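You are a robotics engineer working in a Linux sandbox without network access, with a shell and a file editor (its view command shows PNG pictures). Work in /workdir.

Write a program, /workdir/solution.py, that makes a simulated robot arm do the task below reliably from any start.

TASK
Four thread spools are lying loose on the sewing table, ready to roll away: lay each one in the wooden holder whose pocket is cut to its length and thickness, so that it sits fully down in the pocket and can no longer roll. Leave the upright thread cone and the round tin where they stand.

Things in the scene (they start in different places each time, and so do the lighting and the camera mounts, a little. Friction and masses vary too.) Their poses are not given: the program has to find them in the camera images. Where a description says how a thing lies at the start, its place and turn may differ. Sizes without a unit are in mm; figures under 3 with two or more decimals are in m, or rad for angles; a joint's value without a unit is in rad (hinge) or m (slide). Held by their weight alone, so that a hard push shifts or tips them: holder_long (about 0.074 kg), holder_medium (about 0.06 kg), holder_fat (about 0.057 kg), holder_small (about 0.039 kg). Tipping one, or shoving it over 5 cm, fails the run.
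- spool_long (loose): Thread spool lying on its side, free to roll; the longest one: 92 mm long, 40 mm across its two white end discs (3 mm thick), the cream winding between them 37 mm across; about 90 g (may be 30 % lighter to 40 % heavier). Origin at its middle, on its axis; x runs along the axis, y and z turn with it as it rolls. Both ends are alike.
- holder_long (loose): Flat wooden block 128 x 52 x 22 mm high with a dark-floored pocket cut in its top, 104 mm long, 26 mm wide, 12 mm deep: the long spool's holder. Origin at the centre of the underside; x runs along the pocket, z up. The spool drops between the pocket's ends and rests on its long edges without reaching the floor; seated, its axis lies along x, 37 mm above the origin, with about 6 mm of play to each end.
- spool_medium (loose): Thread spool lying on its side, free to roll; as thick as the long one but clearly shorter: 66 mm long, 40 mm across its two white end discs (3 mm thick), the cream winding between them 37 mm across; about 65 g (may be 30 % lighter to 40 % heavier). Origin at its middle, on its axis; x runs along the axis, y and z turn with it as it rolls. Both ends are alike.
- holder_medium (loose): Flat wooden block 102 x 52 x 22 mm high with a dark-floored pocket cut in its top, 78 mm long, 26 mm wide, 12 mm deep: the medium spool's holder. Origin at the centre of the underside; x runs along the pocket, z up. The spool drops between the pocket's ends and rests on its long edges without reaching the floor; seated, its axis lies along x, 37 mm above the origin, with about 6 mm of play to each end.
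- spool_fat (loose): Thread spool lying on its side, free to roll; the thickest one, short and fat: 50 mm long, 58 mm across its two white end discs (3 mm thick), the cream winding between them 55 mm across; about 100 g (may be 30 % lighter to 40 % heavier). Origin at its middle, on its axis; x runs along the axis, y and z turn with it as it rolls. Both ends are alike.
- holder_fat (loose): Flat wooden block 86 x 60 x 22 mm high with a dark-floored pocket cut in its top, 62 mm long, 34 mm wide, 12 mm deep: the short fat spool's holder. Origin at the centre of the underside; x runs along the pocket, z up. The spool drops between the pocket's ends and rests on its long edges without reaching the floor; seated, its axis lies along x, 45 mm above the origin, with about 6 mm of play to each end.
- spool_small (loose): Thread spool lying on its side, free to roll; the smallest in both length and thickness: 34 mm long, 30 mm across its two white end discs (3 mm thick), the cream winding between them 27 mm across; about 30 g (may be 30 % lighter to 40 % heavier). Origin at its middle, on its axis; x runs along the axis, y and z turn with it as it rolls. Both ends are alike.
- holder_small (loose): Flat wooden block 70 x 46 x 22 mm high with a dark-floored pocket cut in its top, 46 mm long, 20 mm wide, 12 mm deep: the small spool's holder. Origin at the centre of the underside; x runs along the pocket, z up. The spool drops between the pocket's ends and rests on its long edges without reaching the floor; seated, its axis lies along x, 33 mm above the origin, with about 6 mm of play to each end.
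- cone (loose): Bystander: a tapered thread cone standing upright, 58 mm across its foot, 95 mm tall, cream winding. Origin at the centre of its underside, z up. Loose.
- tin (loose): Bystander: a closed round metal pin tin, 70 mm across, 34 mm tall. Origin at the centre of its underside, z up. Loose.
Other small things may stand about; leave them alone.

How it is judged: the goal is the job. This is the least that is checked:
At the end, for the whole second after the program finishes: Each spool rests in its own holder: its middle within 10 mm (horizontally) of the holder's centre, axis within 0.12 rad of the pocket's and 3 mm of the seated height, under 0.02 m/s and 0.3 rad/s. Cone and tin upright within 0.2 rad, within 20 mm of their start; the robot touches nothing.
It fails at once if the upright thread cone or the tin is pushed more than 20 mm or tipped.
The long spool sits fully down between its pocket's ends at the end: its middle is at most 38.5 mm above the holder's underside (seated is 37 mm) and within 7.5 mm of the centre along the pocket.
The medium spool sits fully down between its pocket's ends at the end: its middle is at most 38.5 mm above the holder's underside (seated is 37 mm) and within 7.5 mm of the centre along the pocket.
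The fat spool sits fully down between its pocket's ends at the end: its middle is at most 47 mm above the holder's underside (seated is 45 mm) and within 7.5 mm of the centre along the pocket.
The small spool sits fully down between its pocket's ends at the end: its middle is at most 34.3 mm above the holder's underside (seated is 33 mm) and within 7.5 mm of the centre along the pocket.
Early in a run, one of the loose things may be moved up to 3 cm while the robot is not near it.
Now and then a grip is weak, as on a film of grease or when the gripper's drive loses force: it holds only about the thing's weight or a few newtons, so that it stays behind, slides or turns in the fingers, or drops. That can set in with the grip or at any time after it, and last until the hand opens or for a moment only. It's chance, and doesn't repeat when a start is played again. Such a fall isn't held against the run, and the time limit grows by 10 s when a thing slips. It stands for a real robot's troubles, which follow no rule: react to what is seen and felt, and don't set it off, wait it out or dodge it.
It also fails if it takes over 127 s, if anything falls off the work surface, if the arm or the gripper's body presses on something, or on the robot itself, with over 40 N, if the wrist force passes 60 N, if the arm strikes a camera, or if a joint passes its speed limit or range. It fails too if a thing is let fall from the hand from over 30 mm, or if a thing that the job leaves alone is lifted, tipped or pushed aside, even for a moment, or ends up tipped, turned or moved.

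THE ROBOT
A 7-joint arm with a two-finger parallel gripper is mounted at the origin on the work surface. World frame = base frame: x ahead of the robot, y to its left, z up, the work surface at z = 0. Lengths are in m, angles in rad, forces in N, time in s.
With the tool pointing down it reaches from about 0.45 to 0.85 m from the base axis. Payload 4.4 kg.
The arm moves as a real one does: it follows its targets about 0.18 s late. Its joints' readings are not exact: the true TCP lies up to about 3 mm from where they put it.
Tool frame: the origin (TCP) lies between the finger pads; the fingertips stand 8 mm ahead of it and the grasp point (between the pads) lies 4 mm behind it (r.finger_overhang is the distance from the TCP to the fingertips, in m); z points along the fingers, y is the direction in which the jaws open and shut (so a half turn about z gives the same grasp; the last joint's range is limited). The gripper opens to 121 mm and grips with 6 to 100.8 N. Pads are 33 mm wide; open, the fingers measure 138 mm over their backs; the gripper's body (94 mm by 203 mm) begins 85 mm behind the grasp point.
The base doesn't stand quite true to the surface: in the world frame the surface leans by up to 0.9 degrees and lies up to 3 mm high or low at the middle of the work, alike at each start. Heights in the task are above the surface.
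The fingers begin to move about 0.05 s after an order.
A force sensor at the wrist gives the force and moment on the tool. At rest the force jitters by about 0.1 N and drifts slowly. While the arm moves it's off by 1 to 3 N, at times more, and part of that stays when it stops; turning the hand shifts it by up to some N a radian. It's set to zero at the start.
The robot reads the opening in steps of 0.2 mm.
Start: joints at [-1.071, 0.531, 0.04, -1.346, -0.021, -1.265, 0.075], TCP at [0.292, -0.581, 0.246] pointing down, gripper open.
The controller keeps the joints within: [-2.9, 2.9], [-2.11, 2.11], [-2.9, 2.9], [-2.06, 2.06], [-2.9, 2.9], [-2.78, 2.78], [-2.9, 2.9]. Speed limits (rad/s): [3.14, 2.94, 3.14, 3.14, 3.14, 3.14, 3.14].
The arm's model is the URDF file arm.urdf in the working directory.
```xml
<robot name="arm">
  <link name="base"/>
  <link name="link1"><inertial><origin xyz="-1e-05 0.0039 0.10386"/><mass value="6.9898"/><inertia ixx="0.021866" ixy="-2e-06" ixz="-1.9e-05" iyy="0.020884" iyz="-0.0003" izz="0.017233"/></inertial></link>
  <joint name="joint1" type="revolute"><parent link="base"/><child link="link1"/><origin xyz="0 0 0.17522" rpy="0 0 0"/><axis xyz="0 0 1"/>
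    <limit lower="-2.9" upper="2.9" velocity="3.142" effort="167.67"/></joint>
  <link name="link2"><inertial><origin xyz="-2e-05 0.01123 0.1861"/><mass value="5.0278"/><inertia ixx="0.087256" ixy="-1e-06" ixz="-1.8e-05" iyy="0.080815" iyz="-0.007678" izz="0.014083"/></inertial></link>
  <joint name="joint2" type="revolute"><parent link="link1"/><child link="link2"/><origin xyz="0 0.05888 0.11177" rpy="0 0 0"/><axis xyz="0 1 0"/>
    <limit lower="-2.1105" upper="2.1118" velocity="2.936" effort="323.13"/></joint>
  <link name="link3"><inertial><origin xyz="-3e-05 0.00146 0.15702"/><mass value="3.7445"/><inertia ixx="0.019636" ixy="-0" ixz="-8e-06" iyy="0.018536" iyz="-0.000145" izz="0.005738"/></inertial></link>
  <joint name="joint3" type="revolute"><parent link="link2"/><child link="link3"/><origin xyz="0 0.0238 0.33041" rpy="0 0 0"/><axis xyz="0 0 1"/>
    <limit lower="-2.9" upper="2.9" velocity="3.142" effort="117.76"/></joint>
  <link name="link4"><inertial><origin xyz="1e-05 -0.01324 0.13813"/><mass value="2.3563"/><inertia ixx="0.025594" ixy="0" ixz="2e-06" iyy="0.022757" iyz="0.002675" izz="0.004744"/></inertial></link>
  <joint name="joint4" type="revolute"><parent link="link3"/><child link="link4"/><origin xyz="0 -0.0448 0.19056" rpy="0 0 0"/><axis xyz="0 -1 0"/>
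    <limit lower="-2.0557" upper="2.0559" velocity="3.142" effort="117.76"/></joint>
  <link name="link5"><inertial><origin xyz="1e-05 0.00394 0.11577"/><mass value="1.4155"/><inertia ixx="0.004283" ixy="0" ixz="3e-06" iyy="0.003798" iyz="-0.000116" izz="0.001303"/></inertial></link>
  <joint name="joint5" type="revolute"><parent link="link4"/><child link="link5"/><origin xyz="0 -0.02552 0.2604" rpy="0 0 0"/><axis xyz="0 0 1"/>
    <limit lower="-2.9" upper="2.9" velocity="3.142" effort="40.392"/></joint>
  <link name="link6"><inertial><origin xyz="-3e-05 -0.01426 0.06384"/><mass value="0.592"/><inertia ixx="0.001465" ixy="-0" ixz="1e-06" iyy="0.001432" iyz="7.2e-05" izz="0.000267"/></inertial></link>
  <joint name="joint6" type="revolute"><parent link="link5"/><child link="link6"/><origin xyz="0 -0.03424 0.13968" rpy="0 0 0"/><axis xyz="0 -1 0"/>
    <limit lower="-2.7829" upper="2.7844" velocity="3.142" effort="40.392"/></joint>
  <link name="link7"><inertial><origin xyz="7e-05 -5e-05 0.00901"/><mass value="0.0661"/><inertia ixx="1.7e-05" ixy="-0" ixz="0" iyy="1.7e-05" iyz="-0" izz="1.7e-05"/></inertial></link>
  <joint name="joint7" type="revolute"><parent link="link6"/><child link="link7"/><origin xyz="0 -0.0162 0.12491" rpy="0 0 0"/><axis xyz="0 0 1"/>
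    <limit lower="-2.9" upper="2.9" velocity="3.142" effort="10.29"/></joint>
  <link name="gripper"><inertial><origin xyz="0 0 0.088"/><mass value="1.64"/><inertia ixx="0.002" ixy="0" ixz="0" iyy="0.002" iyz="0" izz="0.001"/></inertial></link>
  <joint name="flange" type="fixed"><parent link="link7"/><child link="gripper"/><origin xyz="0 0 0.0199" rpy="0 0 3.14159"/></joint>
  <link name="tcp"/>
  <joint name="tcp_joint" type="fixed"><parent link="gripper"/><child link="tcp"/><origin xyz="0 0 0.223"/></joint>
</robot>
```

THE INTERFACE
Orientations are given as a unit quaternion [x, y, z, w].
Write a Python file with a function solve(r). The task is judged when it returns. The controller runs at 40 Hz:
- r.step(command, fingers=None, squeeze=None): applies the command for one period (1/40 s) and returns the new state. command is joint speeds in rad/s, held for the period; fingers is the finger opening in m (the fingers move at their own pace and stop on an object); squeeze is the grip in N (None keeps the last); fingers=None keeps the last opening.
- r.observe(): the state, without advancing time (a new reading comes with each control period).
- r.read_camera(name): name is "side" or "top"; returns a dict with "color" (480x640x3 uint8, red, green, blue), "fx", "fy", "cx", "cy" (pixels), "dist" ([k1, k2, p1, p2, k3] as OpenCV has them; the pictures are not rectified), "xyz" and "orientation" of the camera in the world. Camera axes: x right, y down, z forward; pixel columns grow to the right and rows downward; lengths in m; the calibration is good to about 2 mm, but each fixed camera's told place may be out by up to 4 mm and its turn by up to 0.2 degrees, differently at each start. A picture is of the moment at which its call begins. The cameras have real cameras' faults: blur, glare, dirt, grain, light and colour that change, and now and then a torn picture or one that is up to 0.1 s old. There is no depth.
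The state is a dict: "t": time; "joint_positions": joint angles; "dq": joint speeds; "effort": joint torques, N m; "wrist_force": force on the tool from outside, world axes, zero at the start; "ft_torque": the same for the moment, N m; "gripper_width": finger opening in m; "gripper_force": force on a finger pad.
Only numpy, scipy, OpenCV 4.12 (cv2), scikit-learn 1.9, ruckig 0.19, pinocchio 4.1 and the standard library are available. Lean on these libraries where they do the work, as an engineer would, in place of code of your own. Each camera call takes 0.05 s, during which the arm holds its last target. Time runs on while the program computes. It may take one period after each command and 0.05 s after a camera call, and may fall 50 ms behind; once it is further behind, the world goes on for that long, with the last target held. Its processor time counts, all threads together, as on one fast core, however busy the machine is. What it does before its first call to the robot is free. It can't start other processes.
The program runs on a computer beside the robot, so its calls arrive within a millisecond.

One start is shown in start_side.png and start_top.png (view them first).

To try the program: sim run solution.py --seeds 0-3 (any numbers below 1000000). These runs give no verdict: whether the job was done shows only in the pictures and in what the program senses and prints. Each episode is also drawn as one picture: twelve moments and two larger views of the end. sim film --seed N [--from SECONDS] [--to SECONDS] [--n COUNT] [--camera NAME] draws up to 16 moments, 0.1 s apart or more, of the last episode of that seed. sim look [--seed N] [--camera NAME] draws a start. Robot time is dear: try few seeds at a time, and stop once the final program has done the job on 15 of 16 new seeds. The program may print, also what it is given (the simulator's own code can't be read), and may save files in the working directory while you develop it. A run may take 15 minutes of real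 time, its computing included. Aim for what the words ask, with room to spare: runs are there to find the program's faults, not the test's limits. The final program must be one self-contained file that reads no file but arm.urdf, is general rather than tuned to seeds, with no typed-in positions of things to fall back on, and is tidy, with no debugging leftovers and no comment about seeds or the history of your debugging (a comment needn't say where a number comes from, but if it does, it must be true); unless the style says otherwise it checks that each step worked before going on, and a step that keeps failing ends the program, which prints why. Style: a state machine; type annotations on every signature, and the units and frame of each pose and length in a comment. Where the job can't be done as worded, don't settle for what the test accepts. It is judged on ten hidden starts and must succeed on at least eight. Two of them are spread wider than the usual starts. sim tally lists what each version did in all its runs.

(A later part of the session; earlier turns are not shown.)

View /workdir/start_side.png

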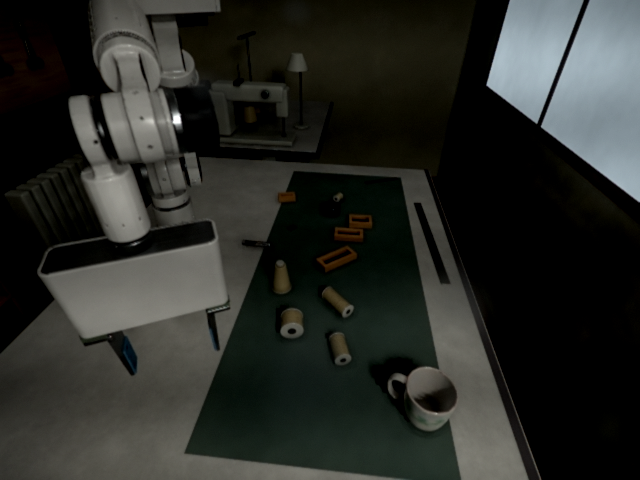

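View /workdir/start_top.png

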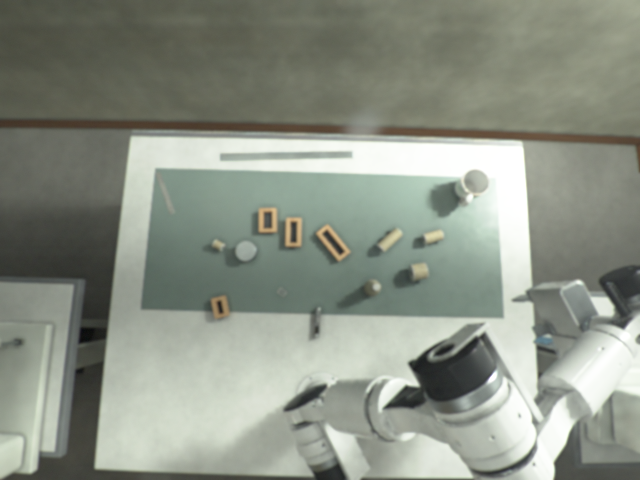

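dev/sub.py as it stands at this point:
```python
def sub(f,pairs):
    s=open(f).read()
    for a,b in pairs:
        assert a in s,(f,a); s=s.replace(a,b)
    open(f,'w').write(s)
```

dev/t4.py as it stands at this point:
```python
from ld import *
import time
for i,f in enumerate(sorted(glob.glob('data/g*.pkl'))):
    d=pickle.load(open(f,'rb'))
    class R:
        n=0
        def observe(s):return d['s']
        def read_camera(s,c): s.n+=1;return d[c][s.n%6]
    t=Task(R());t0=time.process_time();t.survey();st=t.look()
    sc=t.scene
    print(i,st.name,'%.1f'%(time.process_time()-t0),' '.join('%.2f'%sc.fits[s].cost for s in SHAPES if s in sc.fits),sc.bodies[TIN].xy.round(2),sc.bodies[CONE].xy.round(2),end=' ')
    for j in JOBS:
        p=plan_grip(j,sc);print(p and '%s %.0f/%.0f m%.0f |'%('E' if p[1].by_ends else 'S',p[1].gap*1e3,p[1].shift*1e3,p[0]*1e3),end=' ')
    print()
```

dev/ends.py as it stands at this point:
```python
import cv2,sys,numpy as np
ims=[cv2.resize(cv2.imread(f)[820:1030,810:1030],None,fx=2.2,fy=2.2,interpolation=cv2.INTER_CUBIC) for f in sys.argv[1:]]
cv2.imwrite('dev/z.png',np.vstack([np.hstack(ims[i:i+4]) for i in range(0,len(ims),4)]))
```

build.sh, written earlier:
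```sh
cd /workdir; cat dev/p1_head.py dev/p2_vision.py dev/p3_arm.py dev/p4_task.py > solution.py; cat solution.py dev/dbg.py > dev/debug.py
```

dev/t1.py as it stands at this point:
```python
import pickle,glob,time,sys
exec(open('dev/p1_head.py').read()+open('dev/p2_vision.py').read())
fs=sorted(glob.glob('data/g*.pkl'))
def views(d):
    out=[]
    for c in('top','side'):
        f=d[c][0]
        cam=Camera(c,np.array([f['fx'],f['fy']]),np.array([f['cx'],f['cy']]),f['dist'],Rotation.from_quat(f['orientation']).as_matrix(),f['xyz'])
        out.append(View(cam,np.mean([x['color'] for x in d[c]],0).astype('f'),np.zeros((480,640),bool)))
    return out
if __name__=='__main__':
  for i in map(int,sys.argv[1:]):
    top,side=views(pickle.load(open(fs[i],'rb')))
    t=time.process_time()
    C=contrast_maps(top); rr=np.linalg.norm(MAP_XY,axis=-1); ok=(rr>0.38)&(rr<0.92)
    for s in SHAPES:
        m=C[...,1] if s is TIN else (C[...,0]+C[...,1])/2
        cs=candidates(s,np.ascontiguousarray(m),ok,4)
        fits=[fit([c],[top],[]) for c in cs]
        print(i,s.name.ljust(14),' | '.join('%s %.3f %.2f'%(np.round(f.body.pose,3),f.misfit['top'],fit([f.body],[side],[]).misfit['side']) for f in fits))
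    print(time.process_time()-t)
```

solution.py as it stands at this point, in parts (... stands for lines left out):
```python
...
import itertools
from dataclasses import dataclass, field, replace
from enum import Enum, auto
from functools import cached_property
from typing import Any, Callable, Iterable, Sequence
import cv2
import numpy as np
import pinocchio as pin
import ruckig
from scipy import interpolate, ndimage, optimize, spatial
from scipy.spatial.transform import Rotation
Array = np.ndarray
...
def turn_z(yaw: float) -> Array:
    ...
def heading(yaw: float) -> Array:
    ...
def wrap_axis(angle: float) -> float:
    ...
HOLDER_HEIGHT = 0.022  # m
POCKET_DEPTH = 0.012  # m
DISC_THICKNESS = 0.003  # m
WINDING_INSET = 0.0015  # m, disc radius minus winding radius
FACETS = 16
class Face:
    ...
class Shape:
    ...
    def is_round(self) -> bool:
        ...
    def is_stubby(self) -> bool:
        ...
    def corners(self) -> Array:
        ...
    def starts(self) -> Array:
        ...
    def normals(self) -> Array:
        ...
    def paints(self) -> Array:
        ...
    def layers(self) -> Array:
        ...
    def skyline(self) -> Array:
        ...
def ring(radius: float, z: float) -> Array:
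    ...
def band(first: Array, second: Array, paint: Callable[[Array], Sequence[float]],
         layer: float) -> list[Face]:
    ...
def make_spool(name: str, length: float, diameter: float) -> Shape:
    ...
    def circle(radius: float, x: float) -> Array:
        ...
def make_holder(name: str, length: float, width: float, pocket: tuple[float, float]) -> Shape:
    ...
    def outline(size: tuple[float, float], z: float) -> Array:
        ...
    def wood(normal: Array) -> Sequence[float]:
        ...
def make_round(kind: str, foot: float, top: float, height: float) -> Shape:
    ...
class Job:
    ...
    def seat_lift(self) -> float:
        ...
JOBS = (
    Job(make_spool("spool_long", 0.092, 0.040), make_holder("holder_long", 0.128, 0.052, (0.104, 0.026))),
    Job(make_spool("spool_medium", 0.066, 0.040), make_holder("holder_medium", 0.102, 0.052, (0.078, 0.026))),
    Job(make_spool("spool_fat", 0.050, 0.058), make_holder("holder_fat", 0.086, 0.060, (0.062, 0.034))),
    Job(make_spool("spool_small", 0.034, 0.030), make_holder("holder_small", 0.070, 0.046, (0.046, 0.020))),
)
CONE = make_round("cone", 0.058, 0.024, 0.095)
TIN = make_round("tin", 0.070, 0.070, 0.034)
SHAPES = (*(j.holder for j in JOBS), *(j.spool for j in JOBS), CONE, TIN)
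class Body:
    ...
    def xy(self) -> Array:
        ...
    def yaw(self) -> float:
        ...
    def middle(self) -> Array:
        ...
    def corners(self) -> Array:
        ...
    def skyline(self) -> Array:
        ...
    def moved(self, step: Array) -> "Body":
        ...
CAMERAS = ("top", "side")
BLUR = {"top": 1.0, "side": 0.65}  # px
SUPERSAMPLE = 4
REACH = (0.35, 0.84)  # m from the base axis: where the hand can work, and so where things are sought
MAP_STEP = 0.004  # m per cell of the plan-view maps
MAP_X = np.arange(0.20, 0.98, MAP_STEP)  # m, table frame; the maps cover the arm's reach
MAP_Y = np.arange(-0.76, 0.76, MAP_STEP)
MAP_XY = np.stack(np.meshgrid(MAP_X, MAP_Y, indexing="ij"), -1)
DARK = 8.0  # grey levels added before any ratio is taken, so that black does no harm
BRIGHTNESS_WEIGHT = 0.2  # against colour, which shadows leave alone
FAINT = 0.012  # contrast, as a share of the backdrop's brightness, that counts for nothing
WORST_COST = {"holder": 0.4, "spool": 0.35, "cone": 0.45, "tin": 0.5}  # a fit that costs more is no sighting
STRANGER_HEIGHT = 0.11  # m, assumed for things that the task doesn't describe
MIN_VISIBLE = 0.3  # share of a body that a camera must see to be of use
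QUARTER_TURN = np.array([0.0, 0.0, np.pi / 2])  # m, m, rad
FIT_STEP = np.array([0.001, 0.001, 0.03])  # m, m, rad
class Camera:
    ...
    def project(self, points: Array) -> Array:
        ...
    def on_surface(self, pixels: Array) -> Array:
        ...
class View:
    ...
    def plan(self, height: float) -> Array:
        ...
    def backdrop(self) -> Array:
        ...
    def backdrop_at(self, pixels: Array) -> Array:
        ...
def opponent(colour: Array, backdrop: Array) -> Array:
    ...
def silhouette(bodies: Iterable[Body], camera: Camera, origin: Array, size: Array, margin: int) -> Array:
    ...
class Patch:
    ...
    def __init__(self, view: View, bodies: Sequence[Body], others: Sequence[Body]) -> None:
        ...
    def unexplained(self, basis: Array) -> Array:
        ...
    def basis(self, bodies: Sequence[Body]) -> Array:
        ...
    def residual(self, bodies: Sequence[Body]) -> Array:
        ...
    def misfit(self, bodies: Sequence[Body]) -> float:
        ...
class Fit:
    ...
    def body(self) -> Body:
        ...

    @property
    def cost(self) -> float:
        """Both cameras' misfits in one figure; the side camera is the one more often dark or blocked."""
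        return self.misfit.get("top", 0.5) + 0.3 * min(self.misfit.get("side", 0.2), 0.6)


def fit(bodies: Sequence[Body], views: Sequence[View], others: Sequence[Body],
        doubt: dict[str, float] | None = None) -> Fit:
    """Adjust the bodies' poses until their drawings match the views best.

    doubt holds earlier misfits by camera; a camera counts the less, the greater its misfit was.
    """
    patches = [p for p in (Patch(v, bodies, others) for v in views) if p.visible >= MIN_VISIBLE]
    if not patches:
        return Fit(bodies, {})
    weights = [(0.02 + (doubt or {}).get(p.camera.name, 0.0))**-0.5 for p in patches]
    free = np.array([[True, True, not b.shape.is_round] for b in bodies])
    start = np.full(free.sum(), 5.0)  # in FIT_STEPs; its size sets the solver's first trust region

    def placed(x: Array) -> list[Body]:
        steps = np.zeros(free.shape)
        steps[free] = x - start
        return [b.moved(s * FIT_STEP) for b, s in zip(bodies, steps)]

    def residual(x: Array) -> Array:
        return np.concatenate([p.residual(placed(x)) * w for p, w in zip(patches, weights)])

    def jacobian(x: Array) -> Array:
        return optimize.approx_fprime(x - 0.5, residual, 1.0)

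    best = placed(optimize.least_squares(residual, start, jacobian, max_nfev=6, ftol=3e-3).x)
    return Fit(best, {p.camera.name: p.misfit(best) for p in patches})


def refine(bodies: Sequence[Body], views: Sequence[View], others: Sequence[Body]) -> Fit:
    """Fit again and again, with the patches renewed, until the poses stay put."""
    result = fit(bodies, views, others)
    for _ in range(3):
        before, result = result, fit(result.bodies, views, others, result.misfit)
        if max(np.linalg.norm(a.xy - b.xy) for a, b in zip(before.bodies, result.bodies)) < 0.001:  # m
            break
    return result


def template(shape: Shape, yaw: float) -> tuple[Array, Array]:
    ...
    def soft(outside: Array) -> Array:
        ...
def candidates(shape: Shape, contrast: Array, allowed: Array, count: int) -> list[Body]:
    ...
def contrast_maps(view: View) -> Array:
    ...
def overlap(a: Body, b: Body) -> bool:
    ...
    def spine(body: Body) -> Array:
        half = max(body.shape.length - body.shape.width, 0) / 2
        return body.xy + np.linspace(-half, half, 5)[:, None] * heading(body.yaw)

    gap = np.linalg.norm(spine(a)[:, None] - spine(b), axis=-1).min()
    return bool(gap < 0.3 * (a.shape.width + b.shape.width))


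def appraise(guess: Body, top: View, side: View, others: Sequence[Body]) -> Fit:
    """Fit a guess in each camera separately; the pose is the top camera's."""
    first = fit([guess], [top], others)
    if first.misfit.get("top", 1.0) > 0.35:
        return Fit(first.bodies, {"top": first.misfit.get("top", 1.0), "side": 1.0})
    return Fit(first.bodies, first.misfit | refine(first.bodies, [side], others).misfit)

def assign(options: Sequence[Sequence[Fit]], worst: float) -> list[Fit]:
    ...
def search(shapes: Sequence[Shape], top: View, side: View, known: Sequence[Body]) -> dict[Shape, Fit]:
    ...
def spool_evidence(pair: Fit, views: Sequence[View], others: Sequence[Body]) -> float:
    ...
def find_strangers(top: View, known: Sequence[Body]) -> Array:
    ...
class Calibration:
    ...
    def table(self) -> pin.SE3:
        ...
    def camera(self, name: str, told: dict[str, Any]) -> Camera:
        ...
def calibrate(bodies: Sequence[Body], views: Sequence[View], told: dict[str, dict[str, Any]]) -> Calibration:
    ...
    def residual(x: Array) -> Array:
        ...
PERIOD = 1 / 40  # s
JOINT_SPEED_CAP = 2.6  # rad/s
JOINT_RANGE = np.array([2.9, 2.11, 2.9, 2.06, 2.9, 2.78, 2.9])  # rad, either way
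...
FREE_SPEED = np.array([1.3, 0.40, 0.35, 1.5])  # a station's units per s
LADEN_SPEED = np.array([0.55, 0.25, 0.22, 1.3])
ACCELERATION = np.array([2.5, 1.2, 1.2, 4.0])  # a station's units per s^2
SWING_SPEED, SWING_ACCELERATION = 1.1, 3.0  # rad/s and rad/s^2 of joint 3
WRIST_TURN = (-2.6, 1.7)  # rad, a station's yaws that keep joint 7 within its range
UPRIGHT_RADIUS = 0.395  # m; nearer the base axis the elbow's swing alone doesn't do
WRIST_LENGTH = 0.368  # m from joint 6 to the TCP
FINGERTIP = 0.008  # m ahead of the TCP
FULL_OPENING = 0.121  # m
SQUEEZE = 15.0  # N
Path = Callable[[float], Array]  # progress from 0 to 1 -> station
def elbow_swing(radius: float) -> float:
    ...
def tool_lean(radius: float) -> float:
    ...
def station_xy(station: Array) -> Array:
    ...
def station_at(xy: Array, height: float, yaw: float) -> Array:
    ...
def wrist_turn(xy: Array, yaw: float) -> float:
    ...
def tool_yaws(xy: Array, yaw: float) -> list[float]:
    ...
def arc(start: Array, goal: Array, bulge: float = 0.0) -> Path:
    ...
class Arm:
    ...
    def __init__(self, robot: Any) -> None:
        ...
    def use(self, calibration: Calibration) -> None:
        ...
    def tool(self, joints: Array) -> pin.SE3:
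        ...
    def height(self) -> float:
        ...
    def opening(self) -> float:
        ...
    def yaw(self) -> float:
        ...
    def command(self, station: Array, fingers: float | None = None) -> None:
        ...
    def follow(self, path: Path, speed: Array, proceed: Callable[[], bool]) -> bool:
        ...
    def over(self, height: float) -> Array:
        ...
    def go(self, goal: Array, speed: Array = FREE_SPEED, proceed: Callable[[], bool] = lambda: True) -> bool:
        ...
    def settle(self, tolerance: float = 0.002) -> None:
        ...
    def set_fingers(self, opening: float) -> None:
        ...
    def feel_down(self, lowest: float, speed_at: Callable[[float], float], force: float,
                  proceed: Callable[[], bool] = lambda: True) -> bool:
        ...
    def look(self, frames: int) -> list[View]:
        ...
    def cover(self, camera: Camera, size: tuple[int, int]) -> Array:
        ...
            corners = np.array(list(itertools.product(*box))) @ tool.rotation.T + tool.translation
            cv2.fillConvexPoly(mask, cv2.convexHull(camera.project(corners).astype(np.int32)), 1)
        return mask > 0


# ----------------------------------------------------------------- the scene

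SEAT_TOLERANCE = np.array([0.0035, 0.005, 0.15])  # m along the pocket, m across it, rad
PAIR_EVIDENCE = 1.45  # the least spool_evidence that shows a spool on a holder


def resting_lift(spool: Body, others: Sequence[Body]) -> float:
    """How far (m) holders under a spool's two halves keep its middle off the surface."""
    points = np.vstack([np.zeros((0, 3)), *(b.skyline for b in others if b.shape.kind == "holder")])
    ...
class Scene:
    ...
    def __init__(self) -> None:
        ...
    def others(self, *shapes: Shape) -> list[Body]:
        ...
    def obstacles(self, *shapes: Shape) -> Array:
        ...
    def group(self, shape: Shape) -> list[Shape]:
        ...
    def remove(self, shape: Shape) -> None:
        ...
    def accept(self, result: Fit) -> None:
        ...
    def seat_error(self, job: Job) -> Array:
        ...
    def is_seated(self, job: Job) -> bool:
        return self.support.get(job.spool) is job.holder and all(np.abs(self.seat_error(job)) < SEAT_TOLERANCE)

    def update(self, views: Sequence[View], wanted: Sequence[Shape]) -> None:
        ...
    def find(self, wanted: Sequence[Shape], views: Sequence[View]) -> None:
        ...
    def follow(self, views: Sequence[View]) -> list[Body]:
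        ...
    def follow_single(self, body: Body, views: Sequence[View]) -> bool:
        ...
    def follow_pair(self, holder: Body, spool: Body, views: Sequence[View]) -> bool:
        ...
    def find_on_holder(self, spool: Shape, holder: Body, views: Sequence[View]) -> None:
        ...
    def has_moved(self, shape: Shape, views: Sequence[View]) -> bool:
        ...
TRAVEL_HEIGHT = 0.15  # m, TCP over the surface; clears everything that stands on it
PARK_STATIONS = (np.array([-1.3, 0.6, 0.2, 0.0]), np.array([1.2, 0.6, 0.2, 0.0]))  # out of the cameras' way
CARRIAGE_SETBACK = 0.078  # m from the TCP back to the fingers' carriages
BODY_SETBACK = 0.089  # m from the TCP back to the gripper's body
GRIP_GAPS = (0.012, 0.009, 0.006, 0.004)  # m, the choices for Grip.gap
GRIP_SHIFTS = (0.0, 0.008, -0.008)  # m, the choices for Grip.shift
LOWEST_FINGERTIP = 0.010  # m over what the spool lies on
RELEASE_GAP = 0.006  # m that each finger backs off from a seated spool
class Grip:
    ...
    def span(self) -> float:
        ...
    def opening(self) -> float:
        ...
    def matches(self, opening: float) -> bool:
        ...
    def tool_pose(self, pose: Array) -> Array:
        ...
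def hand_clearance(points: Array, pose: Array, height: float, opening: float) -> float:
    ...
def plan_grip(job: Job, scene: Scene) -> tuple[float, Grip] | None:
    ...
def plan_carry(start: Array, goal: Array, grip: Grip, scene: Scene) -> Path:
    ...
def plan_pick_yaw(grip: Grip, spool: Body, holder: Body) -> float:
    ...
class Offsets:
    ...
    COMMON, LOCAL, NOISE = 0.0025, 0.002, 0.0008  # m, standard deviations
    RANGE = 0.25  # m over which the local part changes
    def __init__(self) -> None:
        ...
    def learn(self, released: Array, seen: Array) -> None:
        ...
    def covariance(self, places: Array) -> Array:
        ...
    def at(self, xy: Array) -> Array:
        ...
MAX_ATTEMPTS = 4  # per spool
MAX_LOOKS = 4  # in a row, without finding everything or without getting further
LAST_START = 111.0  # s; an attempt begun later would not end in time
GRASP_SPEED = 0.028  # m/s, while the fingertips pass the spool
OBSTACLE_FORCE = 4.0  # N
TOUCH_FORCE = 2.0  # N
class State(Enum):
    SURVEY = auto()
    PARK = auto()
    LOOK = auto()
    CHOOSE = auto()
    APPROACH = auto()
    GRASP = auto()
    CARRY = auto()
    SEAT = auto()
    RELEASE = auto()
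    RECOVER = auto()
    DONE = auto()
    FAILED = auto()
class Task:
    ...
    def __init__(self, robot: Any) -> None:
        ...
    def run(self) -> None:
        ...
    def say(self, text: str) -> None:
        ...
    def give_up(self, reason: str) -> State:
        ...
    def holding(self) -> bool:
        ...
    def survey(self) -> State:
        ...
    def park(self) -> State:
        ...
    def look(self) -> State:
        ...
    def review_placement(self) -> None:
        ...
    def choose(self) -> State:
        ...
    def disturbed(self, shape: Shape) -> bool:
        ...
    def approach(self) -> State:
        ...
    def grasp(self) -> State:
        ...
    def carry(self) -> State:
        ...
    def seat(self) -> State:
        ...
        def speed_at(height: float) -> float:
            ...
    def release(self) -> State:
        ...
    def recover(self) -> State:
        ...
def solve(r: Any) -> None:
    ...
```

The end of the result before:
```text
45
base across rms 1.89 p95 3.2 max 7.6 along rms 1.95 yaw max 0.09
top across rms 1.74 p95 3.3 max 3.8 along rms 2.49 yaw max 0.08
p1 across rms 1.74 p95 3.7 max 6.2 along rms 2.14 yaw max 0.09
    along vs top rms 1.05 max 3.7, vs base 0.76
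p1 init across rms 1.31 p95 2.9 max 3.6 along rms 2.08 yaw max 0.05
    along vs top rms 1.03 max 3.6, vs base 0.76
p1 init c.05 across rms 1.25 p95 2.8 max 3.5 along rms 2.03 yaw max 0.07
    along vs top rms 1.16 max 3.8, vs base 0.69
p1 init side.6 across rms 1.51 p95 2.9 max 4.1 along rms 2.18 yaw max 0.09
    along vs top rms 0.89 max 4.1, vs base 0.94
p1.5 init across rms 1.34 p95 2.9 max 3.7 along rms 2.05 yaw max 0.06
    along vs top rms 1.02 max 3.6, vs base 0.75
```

```bash
cd /workdir; python - <<'E'
import sys;sys.path.insert(0,'dev')
from sub import sub
sub('dev/p2_vision.py',[('''others: Sequence[Body],
        doubt: dict[str, float] | None = None) -> Fit:
    """Adjust the bodies' poses until their drawings match the views best.

    doubt holds earlier misfits by camera; a camera counts the less, the greater its misfit was.
    """''','''others: Sequence[Body]) -> Fit:
    """Adjust the bodies' poses until their drawings match the views best; a poor view counts less."""'''),
("[(0.02 + (doubt or {}).get(p.camera.name, 0.0))**-0.5 for p in patches]","[1 / (0.05 + p.misfit(bodies)) for p in patches]"),
("fit(result.bodies, views, others, result.misfit)","fit(result.bodies, views, others)")])
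sub('dev/p4_task.py',[("SEAT_TOLERANCE = np.array([0.0035, 0.005, 0.15])  # m along the pocket, m across it, rad","SEAT_ALONG = 0.0035  # m of the 0.006 m of play that a spool may seem to use\nSEAT_YAW = 0.12  # rad"),
('''        return self.support.get(job.spool) is job.holder and all(np.abs(self.seat_error(job)) < SEAT_TOLERANCE)
''','''        """Across the pocket the spool's axis need only be well over the opening: from there it rolls home."""
        tolerance = [SEAT_ALONG, 0.7 * job.holder.pocket[1] / 2, SEAT_YAW]  # m, m, rad
        return self.support.get(job.spool) is job.holder and all(np.abs(self.seat_error(job)) < tolerance)
''')])
E
sh dev/build.sh; OMP_NUM_THREADS=1 python dev/t4.py | cut -c1-100; F='Holding .* ends\|printed:\|drawn'; sim run solution.py --seeds 207 | grep -v "$F";  sim run solution.py --seeds 300-307 | grep -v "$F"; python dev/ends.py pics/film_*_30[0-7].png
```

View /workdir/dev/z.png

```text
0 CHOOSE 3.6 0.05 0.04 0.05 0.04 0.06 0.06 0.03 0.07 0.06 0.25 [ 0.41 -0.26] [0.55 0.29] E 12/0 m17 
1 CHOOSE 3.7 0.03 0.03 0.03 0.03 0.04 0.04 0.05 0.04 0.08 0.29 [ 0.66 -0.2 ] [0.51 0.22] E 12/0 m17 
2 CHOOSE 3.6 0.08 0.06 0.03 0.03 0.07 0.03 0.04 0.08 0.08 0.20 [ 0.52 -0.26] [0.57 0.28] E 12/0 m17 
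3 CHOOSE 4.1 0.04 0.03 0.04 0.03 0.04 0.03 0.04 0.04 0.10 0.38 [0.63 0.14] [ 0.5  -0.25] E 12/0 m17 
4 CHOOSE 3.8 0.05 0.06 0.07 0.04 0.02 0.04 0.04 0.03 0.20 0.26 [0.58 0.19] [ 0.47 -0.2 ] E 12/0 m17 
5 CHOOSE 3.4 0.04 0.05 0.06 0.05 0.03 0.05 0.07 0.06 0.14 0.15 [0.52 0.21] [ 0.51 -0.26] E 12/0 m17 
6 CHOOSE 3.6 0.04 0.03 0.06 0.03 0.03 0.03 0.04 0.06 0.25 0.12 [0.56 0.23] [ 0.55 -0.21] E 12/0 m17 
7 CHOOSE 3.9 0.03 0.03 0.03 0.03 0.02 0.03 0.06 0.04 0.24 0.21 [0.56 0.19] [ 0.42 -0.38] E 12/0 m17 
8 CHOOSE 3.3 0.04 0.03 0.04 0.03 0.04 0.03 0.04 0.03 0.16 0.19 [0.53 0.26] [ 0.51 -0.25] E 12/0 m17 
9 CHOOSE 3.9 0.06 0.15 0.07 0.14 0.05 0.05 0.07 0.06 0.11 0.39 [ 0.48 -0.26] [0.53 0.27] S 12/0 m13 
10 CHOOSE 3.7 0.04 0.04 0.06 0.06 0.02 0.08 0.04 0.06 0.10 0.23 [ 0.52 -0.23] [0.53 0.28] E 12/0 m17
11 CHOOSE 3.8 0.11 0.08 0.09 0.14 0.14 0.03 0.19 0.07 0.09 0.21 [ 0.48 -0.21] [0.49 0.24] E 12/0 m17
12 CHOOSE 4.2 0.04 0.04 0.04 0.02 0.04 0.04 0.03 0.04 0.09 0.23 [0.51 0.39] [ 0.57 -0.35] E 12/0 m17
13 CHOOSE 4.3 0.06 0.07 0.10 0.20 0.04 0.06 0.05 0.07 0.23 0.41 [ 0.54 -0.25] [0.52 0.27] E 12/0 m17
14 CHOOSE 3.6 0.03 0.06 0.05 0.03 0.03 0.03 0.04 0.04 0.07 0.21 [ 0.5  -0.25] [0.53 0.19] E 12/0 m17
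15 CHOOSE 3.4 0.07 0.05 0.03 0.03 0.02 0.06 0.03 0.06 0.10 0.15 [0.62 0.23] [ 0.48 -0.27] E 12/0 m17
seed 207: ran (82.88 s, 6.47 s of it while the program computed)
  peaks (forces smoothed over 0.04 s; joint_speed as a share of its limit): {'wrist_N': 4.02, 'joint_speed': 0.54}
    [ 16.8 s] spool_long is not seated: +7.2 mm along, -1.3 mm across, -0.00 rad.
    [ 30.8 s] spool_medium is seated: +0.7 mm along, +2.2 mm across, +0.01 rad.
    [ 46.8 s] spool_fat is seated: -3.3 mm along, -0.7 mm across, +0.03 rad.
    [ 59.9 s] spool_small is seated: +0.6 mm along, +1.6 mm across, -0.06 rad.
    [ 71.0 s] spool_long is seated: -1.3 mm along, -2.4 mm across, -0.02 rad.
    [ 81.6 s] spool_fat is seated: +0.3 mm along, -1.8 mm across, +0.03 rad.
    [ 81.6 s] All four spools are seated.
1 run
seed 300: ran (67.07 s, 5.59 s of it while the program computed)
  peaks (forces smoothed over 0.04 s; joint_speed as a share of its limit): {'wrist_N': 4.69, 'joint_speed': 0.51}
    [  6.6 s] spool_long may have moved.
    [ 23.4 s] spool_long is seated: -2.3 mm along, +0.5 mm across, +0.00 rad.
    [ 37.2 s] spool_medium is seated: +1.3 mm along, +3.8 mm across, -0.02 rad.
    [ 52.3 s] spool_fat is seated: +1.7 mm along, -1.7 mm across, -0.01 rad.
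    [ 65.8 s] spool_small is seated: +0.9 mm along, +2.5 mm across, +0.03 rad.
    [ 65.8 s] All four spools are seated.
seed 301: ran (63.9 s, 5.38 s of it while the program computed)
  peaks (forces smoothed over 0.04 s; joint_speed as a share of its limit): {'wrist_N': 5.99, 'joint_speed': 0.44}
    [ 11.2 s] holder_long may have moved.
    [ 22.9 s] spool_long is seated: +3.0 mm along, +0.6 mm across, +0.00 rad.
    [ 36.8 s] spool_medium is seated: -0.9 mm along, +1.9 mm across, +0.01 rad.
    [ 49.8 s] spool_fat is seated: +2.2 mm along, -0.9 mm across, +0.02 rad.
    [ 62.6 s] spool_small is seated: +0.3 mm along, +1.9 mm across, +0.01 rad.
    [ 62.6 s] All four spools are seated.
seed 302: ran (61.12 s, 5.24 s of it while the program computed)
  peaks (forces smoothed over 0.04 s; joint_speed as a share of its limit): {'wrist_N': 4.0, 'joint_speed': 0.53}
    [ 19.0 s] spool_medium is seated: -1.4 mm along, -1.9 mm across, -0.03 rad.
    [ 32.8 s] spool_fat is seated: +1.1 mm along, +3.8 mm across, +0.01 rad.
    [ 45.8 s] spool_small is seated: -1.5 mm along, +0.1 mm across, +0.00 rad.
    [ 59.8 s] spool_long is seated: +2.0 mm along, +2.5 mm across, -0.02 rad.
    [ 59.8 s] All four spools are seated.
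seed 303: ran (60.86 s, 5.46 s of it while the program computed)
  peaks (forces smoothed over 0.04 s; joint_speed as a share of its limit): {'wrist_N': 4.98, 'joint_speed': 0.54}
    [ 18.4 s] spool_long is seated: +0.2 mm along, +1.2 mm across, +0.00 rad.
    [ 32.8 s] spool_fat is seated: -2.2 mm along, -0.2 mm across, +0.04 rad.
    [ 46.0 s] spool_medium is seated: +1.0 mm along, -1.4 mm across, -0.00 rad.
    [ 59.6 s] spool_small is seated: -0.6 mm along, +2.4 mm across, -0.01 rad.
    [ 59.6 s] All four spools are seated.
seed 304: ran (58.82 s, 5.79 s of it while the program computed)
  peaks (forces smoothed over 0.04 s; joint_speed as a share of its limit): {'wrist_N': 4.42, 'joint_speed': 0.57}
    [ 18.1 s] spool_long is seated: +0.6 mm along, -0.5 mm across, -0.01 rad.
    [ 31.8 s] spool_medium is seated: +0.7 mm along, -0.2 mm across, +0.00 rad.
    [ 44.6 s] spool_fat is seated: +0.3 mm along, -1.0 mm across, -0.01 rad.
    [ 57.5 s] spool_small is seated: +0.4 mm along, -1.5 mm across, -0.04 rad.
    [ 57.5 s] All four spools are seated.
seed 305: ran (60.48 s, 5.63 s of it while the program computed)
  peaks (forces smoothed over 0.04 s; joint_speed as a share of its limit): {'wrist_N': 4.18, 'joint_speed': 0.49}
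    [ 18.3 s] spool_long is seated: -1.7 mm along, +2.2 mm across, -0.01 rad.
    [ 33.3 s] spool_medium is seated: +2.5 mm along, -0.0 mm across, -0.00 rad.
    [ 46.1 s] spool_fat is seated: +2.0 mm along, -0.1 mm across, +0.01 rad.
    [ 59.2 s] spool_small is seated: +1.3 mm along, -0.5 mm across, -0.01 rad.
    [ 59.2 s] All four spools are seated.
seed 306: ran (61.84 s, 5.04 s of it while the program computed)
  peaks (forces smoothed over 0.04 s; joint_speed as a share of its limit): {'wrist_N': 18.19, 'joint_speed': 0.45}
    [ 17.2 s] spool_long is seated: +2.9 mm along, -0.4 mm across, +0.01 rad.
    [ 33.3 s] spool_medium is seated: +1.9 mm along, -0.5 mm across, -0.01 rad.
    [ 46.8 s] spool_fat is seated: +0.6 mm along, -0.4 mm across, -0.00 rad.
    [ 57.1 s] holder_small was not felt; the grip may be weak.
    [ 60.5 s] spool_small is seated: +2.0 mm along, -0.2 mm across, -0.05 rad.
    [ 60.5 s] All four spools are seated.
seed 307: ran (62.11 s, 5.36 s of it while the program computed)
  peaks (forces smoothed over 0.04 s; joint_speed as a share of its limit): {'wrist_N': 3.57, 'joint_speed': 0.45}
    [ 19.0 s] spool_medium is seated: +0.6 mm along, +2.0 mm across, -0.00 rad.
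    [ 33.6 s] spool_fat is seated: +2.3 mm along, -0.8 mm across, -0.03 rad.
    [ 46.2 s] spool_small is seated: +2.0 mm along, +1.2 mm across, -0.01 rad.
    [ 60.8 s] spool_long is seated: -1.6 mm along, +0.1 mm across, +0.00 rad.
    [ 60.8 s] All four spools are seated.
8 run
```

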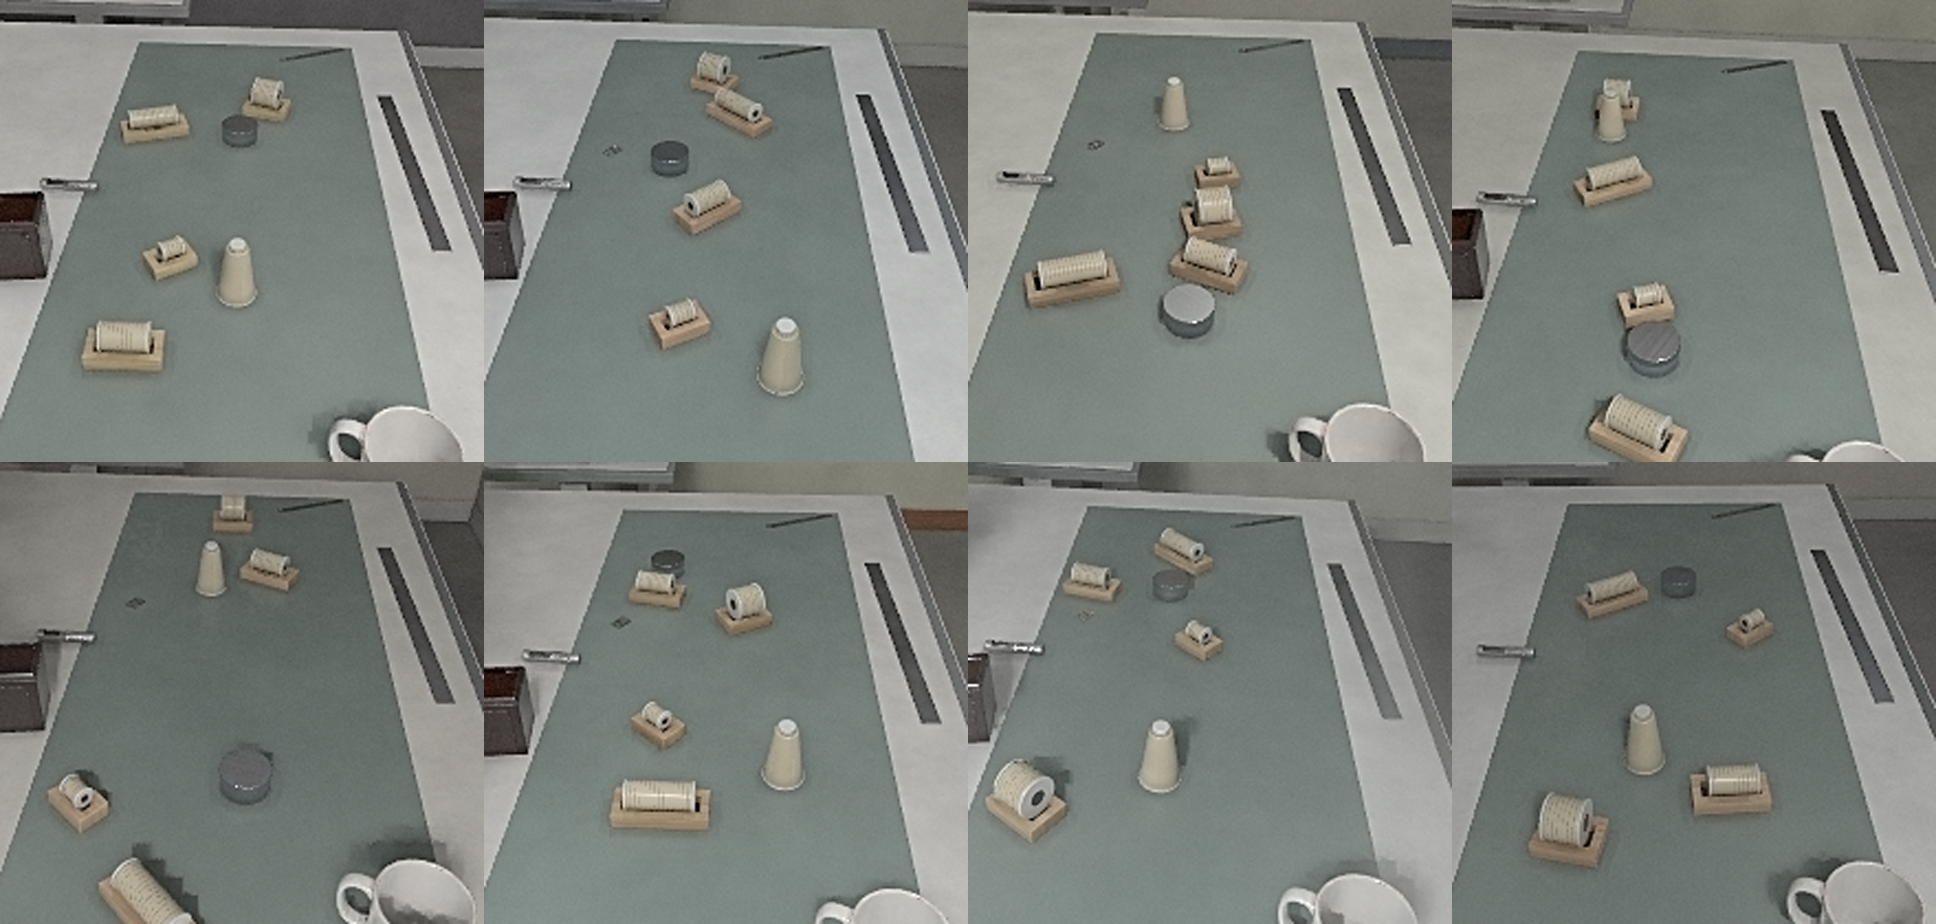

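```bash
cd /workdir; F='Holding .* ends\|printed:\|drawn'; sim run solution.py --seeds 308-315 | grep -v "$F"; python dev/ends.py pics/film_*_30[89].png pics/film_*_31[0-5].png; sim tally | tail -8
python - <<'E'
import ast,re
s=open('solution.py').read();t=ast.parse(s)
for n in ast.walk(t):
    if isinstance(n,ast.FunctionDef):
        if n.returns is None or any(a.annotation is None and a.arg!='self' for a in n.args.args): print('unannotated',n.name)
        if len(re.findall(r'\b'+n.name+r'\b',s))<2: print('used once',n.name)
for c in set(re.findall(r'^([A-Z_]+) =',s,re.M))|{a.asname or a.name for n in t.body if isinstance(n,(ast.Import,ast.ImportFrom)) for a in n.names}:
    if len(re.findall(r'\b'+c+r'\b',s))<2: print('unused',c)
print(re.findall('(?i)seed|debug',s),len(s.splitlines()))
E
```

View /workdir/dev/z.png

```text
seed 308: ran (68.33 s, 5.62 s of it while the program computed)
  peaks (forces smoothed over 0.04 s; joint_speed as a share of its limit): {'wrist_N': 3.99, 'joint_speed': 0.51}
    [ 12.3 s] holder_long may have moved.
    [ 24.9 s] spool_long is seated: -1.5 mm along, +1.3 mm across, +0.02 rad.
    [ 39.7 s] spool_medium is seated: +2.5 mm along, -0.3 mm across, +0.00 rad.
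    [ 53.0 s] spool_fat is seated: +0.5 mm along, +0.8 mm across, +0.01 rad.
    [ 67.0 s] spool_small is seated: -0.5 mm along, +1.0 mm across, +0.00 rad.
    [ 67.0 s] All four spools are seated.
seed 309: ran (58.3 s, 5.88 s of it while the program computed)
  peaks (forces smoothed over 0.04 s; joint_speed as a share of its limit): {'wrist_N': 3.82, 'joint_speed': 0.48}
    [ 19.0 s] spool_long is seated: +1.0 mm along, +0.2 mm across, +0.00 rad.
    [ 31.2 s] spool_fat is seated: -0.7 mm along, -1.3 mm across, -0.00 rad.
    [ 43.6 s] spool_small is seated: +2.4 mm along, +0.9 mm across, +0.03 rad.
    [ 57.0 s] spool_medium is seated: -0.4 mm along, +1.3 mm across, +0.00 rad.
    [ 57.0 s] All four spools are seated.
seed 310: ran (68.96 s, 7.03 s of it while the program computed)
  peaks (forces smoothed over 0.04 s; joint_speed as a share of its limit): {'wrist_N': 4.9, 'joint_speed': 0.46}
    [ 11.8 s] holder_long may have moved.
    [ 26.2 s] spool_long is seated: -0.1 mm along, +0.1 mm across, -0.01 rad.
    [ 40.7 s] spool_medium is seated: +0.1 mm along, -0.3 mm across, +0.00 rad.
    [ 53.4 s] spool_small is seated: +1.6 mm along, +0.2 mm across, +0.01 rad.
    [ 67.7 s] spool_fat is seated: -0.2 mm along, -0.2 mm across, -0.02 rad.
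    [ 67.7 s] All four spools are seated.
seed 311: ran (61.45 s, 5.6 s of it while the program computed)
  peaks (forces smoothed over 0.04 s; joint_speed as a share of its limit): {'wrist_N': 4.06, 'joint_speed': 0.46}
    [ 19.8 s] spool_medium is seated: +2.4 mm along, -1.0 mm across, -0.01 rad.
    [ 32.8 s] spool_fat is seated: +2.8 mm along, +0.2 mm across, +0.00 rad.
    [ 46.8 s] spool_small is seated: +2.5 mm along, +0.5 mm across, +0.01 rad.
    [ 60.1 s] spool_long is seated: +0.8 mm along, -0.8 mm across, -0.00 rad.
    [ 60.1 s] All four spools are seated.
seed 312: ran (73.92 s, 6.69 s of it while the program computed)
  peaks (forces smoothed over 0.04 s; joint_speed as a share of its limit): {'wrist_N': 3.84, 'joint_speed': 0.48}
    [ 20.4 s] spool_long is not seated: -4.5 mm along, +0.8 mm across, -0.00 rad.
    [ 34.1 s] spool_fat is seated: -0.3 mm along, +0.0 mm across, +0.00 rad.
    [ 48.5 s] spool_small is seated: -1.3 mm along, -0.1 mm across, -0.00 rad.
    [ 53.6 s] Holding spool_medium by its sides.
    [ 61.1 s] spool_medium is seated: +0.0 mm along, -1.6 mm across, -0.02 rad.
    [ 72.6 s] spool_long is seated: +0.3 mm along, +0.1 mm across, -0.02 rad.
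    [ 72.6 s] All four spools are seated.
seed 313: ran (75.35 s, 5.6 s of it while the program computed)
  peaks (forces smoothed over 0.04 s; joint_speed as a share of its limit): {'wrist_N': 4.29, 'joint_speed': 0.48}
    [ 15.6 s] holder_long was not felt; the grip may be weak.
    [ 19.5 s] spool_long is seated: -0.6 mm along, +0.4 mm across, -0.01 rad.
    [ 31.6 s] spool_medium is seated: +2.1 mm along, -0.3 mm across, -0.01 rad.
    [ 47.5 s] spool_fat is seated: -0.3 mm along, -0.8 mm across, -0.03 rad.
    [ 63.6 s] spool_small is not seated: +5.4 mm along, -0.5 mm across, -0.00 rad.
    [ 74.0 s] spool_small is seated: +0.1 mm along, -0.2 mm across, +0.00 rad.
    [ 74.0 s] All four spools are seated.
seed 314: ran (70.34 s, 7.32 s of it while the program computed)
  peaks (forces smoothed over 0.04 s; joint_speed as a share of its limit): {'wrist_N': 3.89, 'joint_speed': 0.55}
    [ 19.1 s] spool_long is seated: +1.5 mm along, -1.1 mm across, -0.02 rad.
    [ 31.9 s] spool_medium is seated: -0.8 mm along, -0.9 mm across, +0.01 rad.
    [ 46.5 s] spool_fat is seated: -0.0 mm along, +1.1 mm across, +0.04 rad.
    [ 52.5 s] spool_small has slipped out.
    [ 69.0 s] spool_small is seated: +0.9 mm along, +0.7 mm across, -0.04 rad.
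    [ 69.0 s] All four spools are seated.
seed 315: ran (82.55 s, 5.9 s of it while the program computed)
  peaks (forces smoothed over 0.04 s; joint_speed as a share of its limit): {'wrist_N': 3.66, 'joint_speed': 0.47}
    [ 12.3 s] holder_long may have moved.
    [ 25.8 s] spool_long is seated: -1.1 mm along, +1.4 mm across, +0.00 rad.
    [ 40.9 s] spool_medium is seated: -0.2 mm along, +1.0 mm across, -0.00 rad.
    [ 49.1 s] holder_fat may have moved.
    [ 62.1 s] spool_fat is seated: -1.3 mm along, +1.3 mm across, +0.03 rad.
    [ 70.0 s] holder_small may have moved.
    [ 81.2 s] spool_small is seated: -0.1 mm along, +0.1 mm across, +0.01 rad.
    [ 81.2 s] All four spools are seated.
8 run
version 6, dev/debug_drop.py: 2 runs, on seeds 10-11; peak wrist force 7 N, highest fall 49 mm, largest shift of a thing to be left alone 0 mm
version 7, dev/debug_drop.py: 4 runs, on seeds 10-13; peak wrist force 7 N, highest fall 88 mm, largest shift of a thing to be left alone 0 mm
version 8, dev/debug_shift.py: 2 runs, on seeds 14-15; peak wrist force 6 N, highest fall 0 mm, largest shift of a thing to be left alone 0 mm
version 9, solution.py: 8 runs, on seeds 100-107; peak wrist force 12 N, highest fall 1 mm, largest shift of a thing to be left alone 0 mm
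version 10, dev/debug.py: 3 runs, on seeds 100,103-104; peak wrist force 10 N, highest fall 0 mm, largest shift of a thing to be left alone 0 mm
version 11, solution.py: 8 runs, on seeds 200-207; peak wrist force 5 N, highest fall 1 mm, largest shift of a thing to be left alone 0 mm
version 12, dev/debug_s.py: 1 runs, on seeds 207; peak wrist force 4 N, highest fall 0 mm, largest shift of a thing to be left alone 0 mm
version 13, solution.py as it stands: 17 runs, on seeds 207,300-315; peak wrist force 18 N, highest fall 0 mm, largest shift of a thing to be left alone 0 mm
used once survey
used once park
used once choose
used once approach
used once grasp
used once carry
used once seat
used once release
used once recover
[] 1341
```

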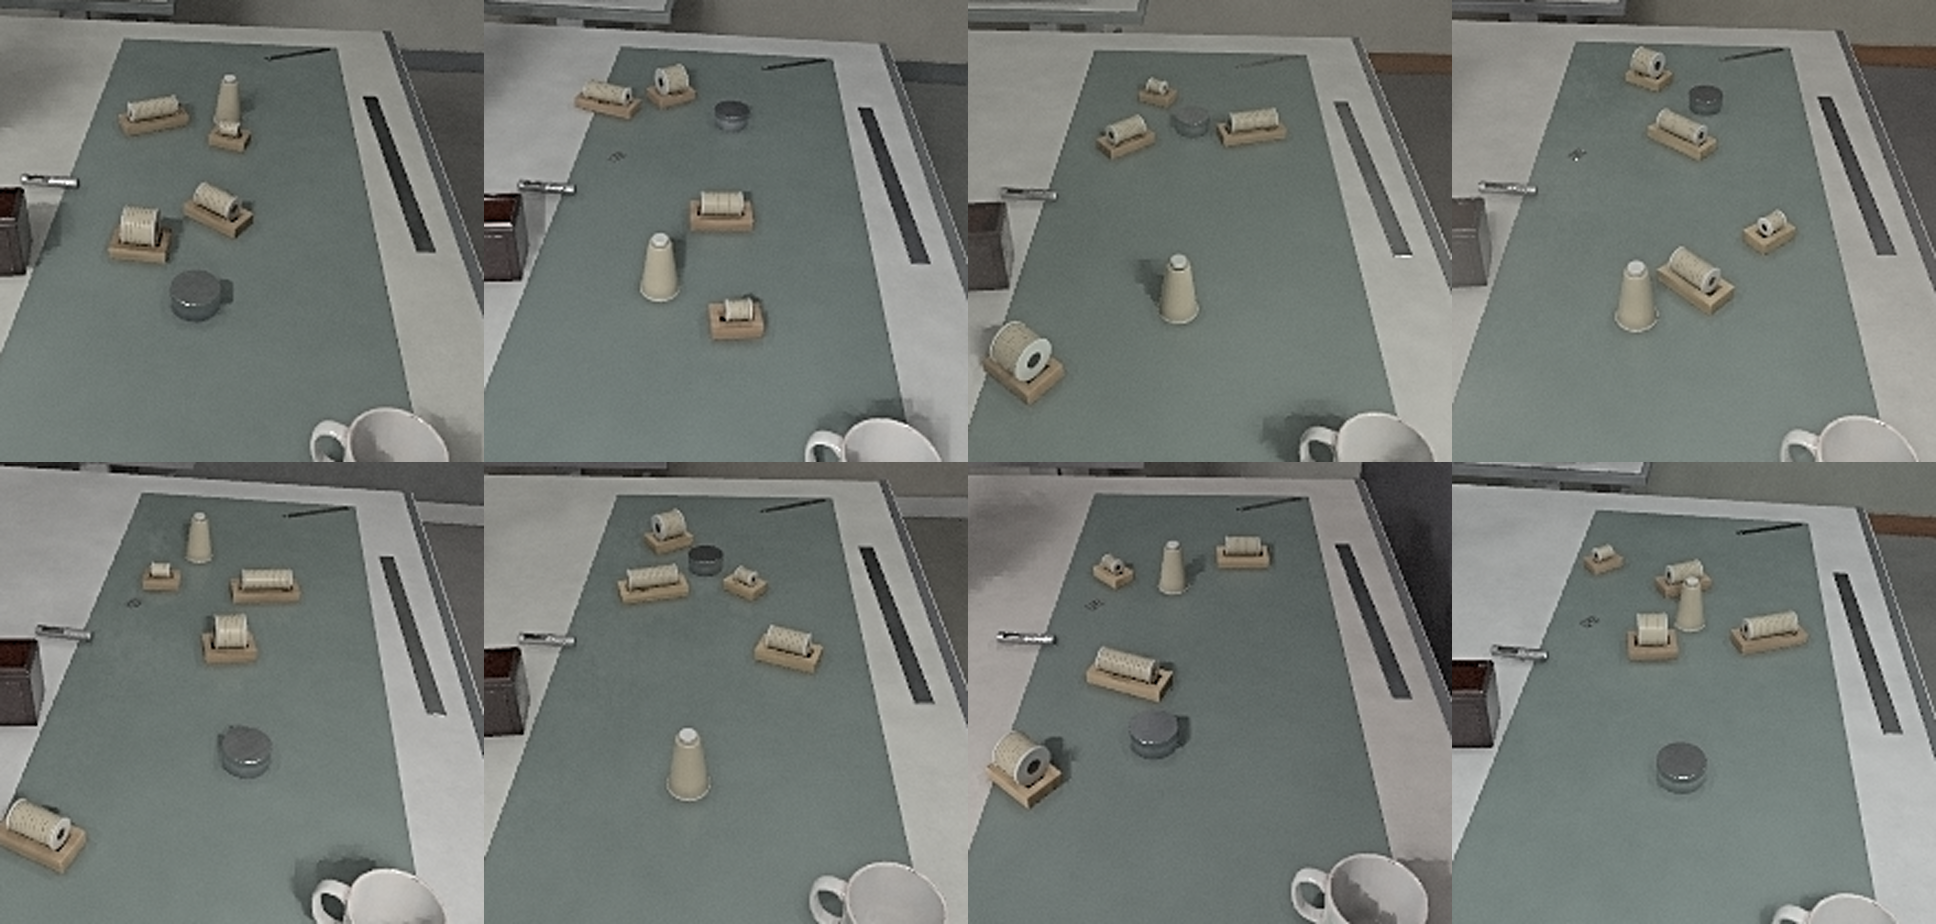

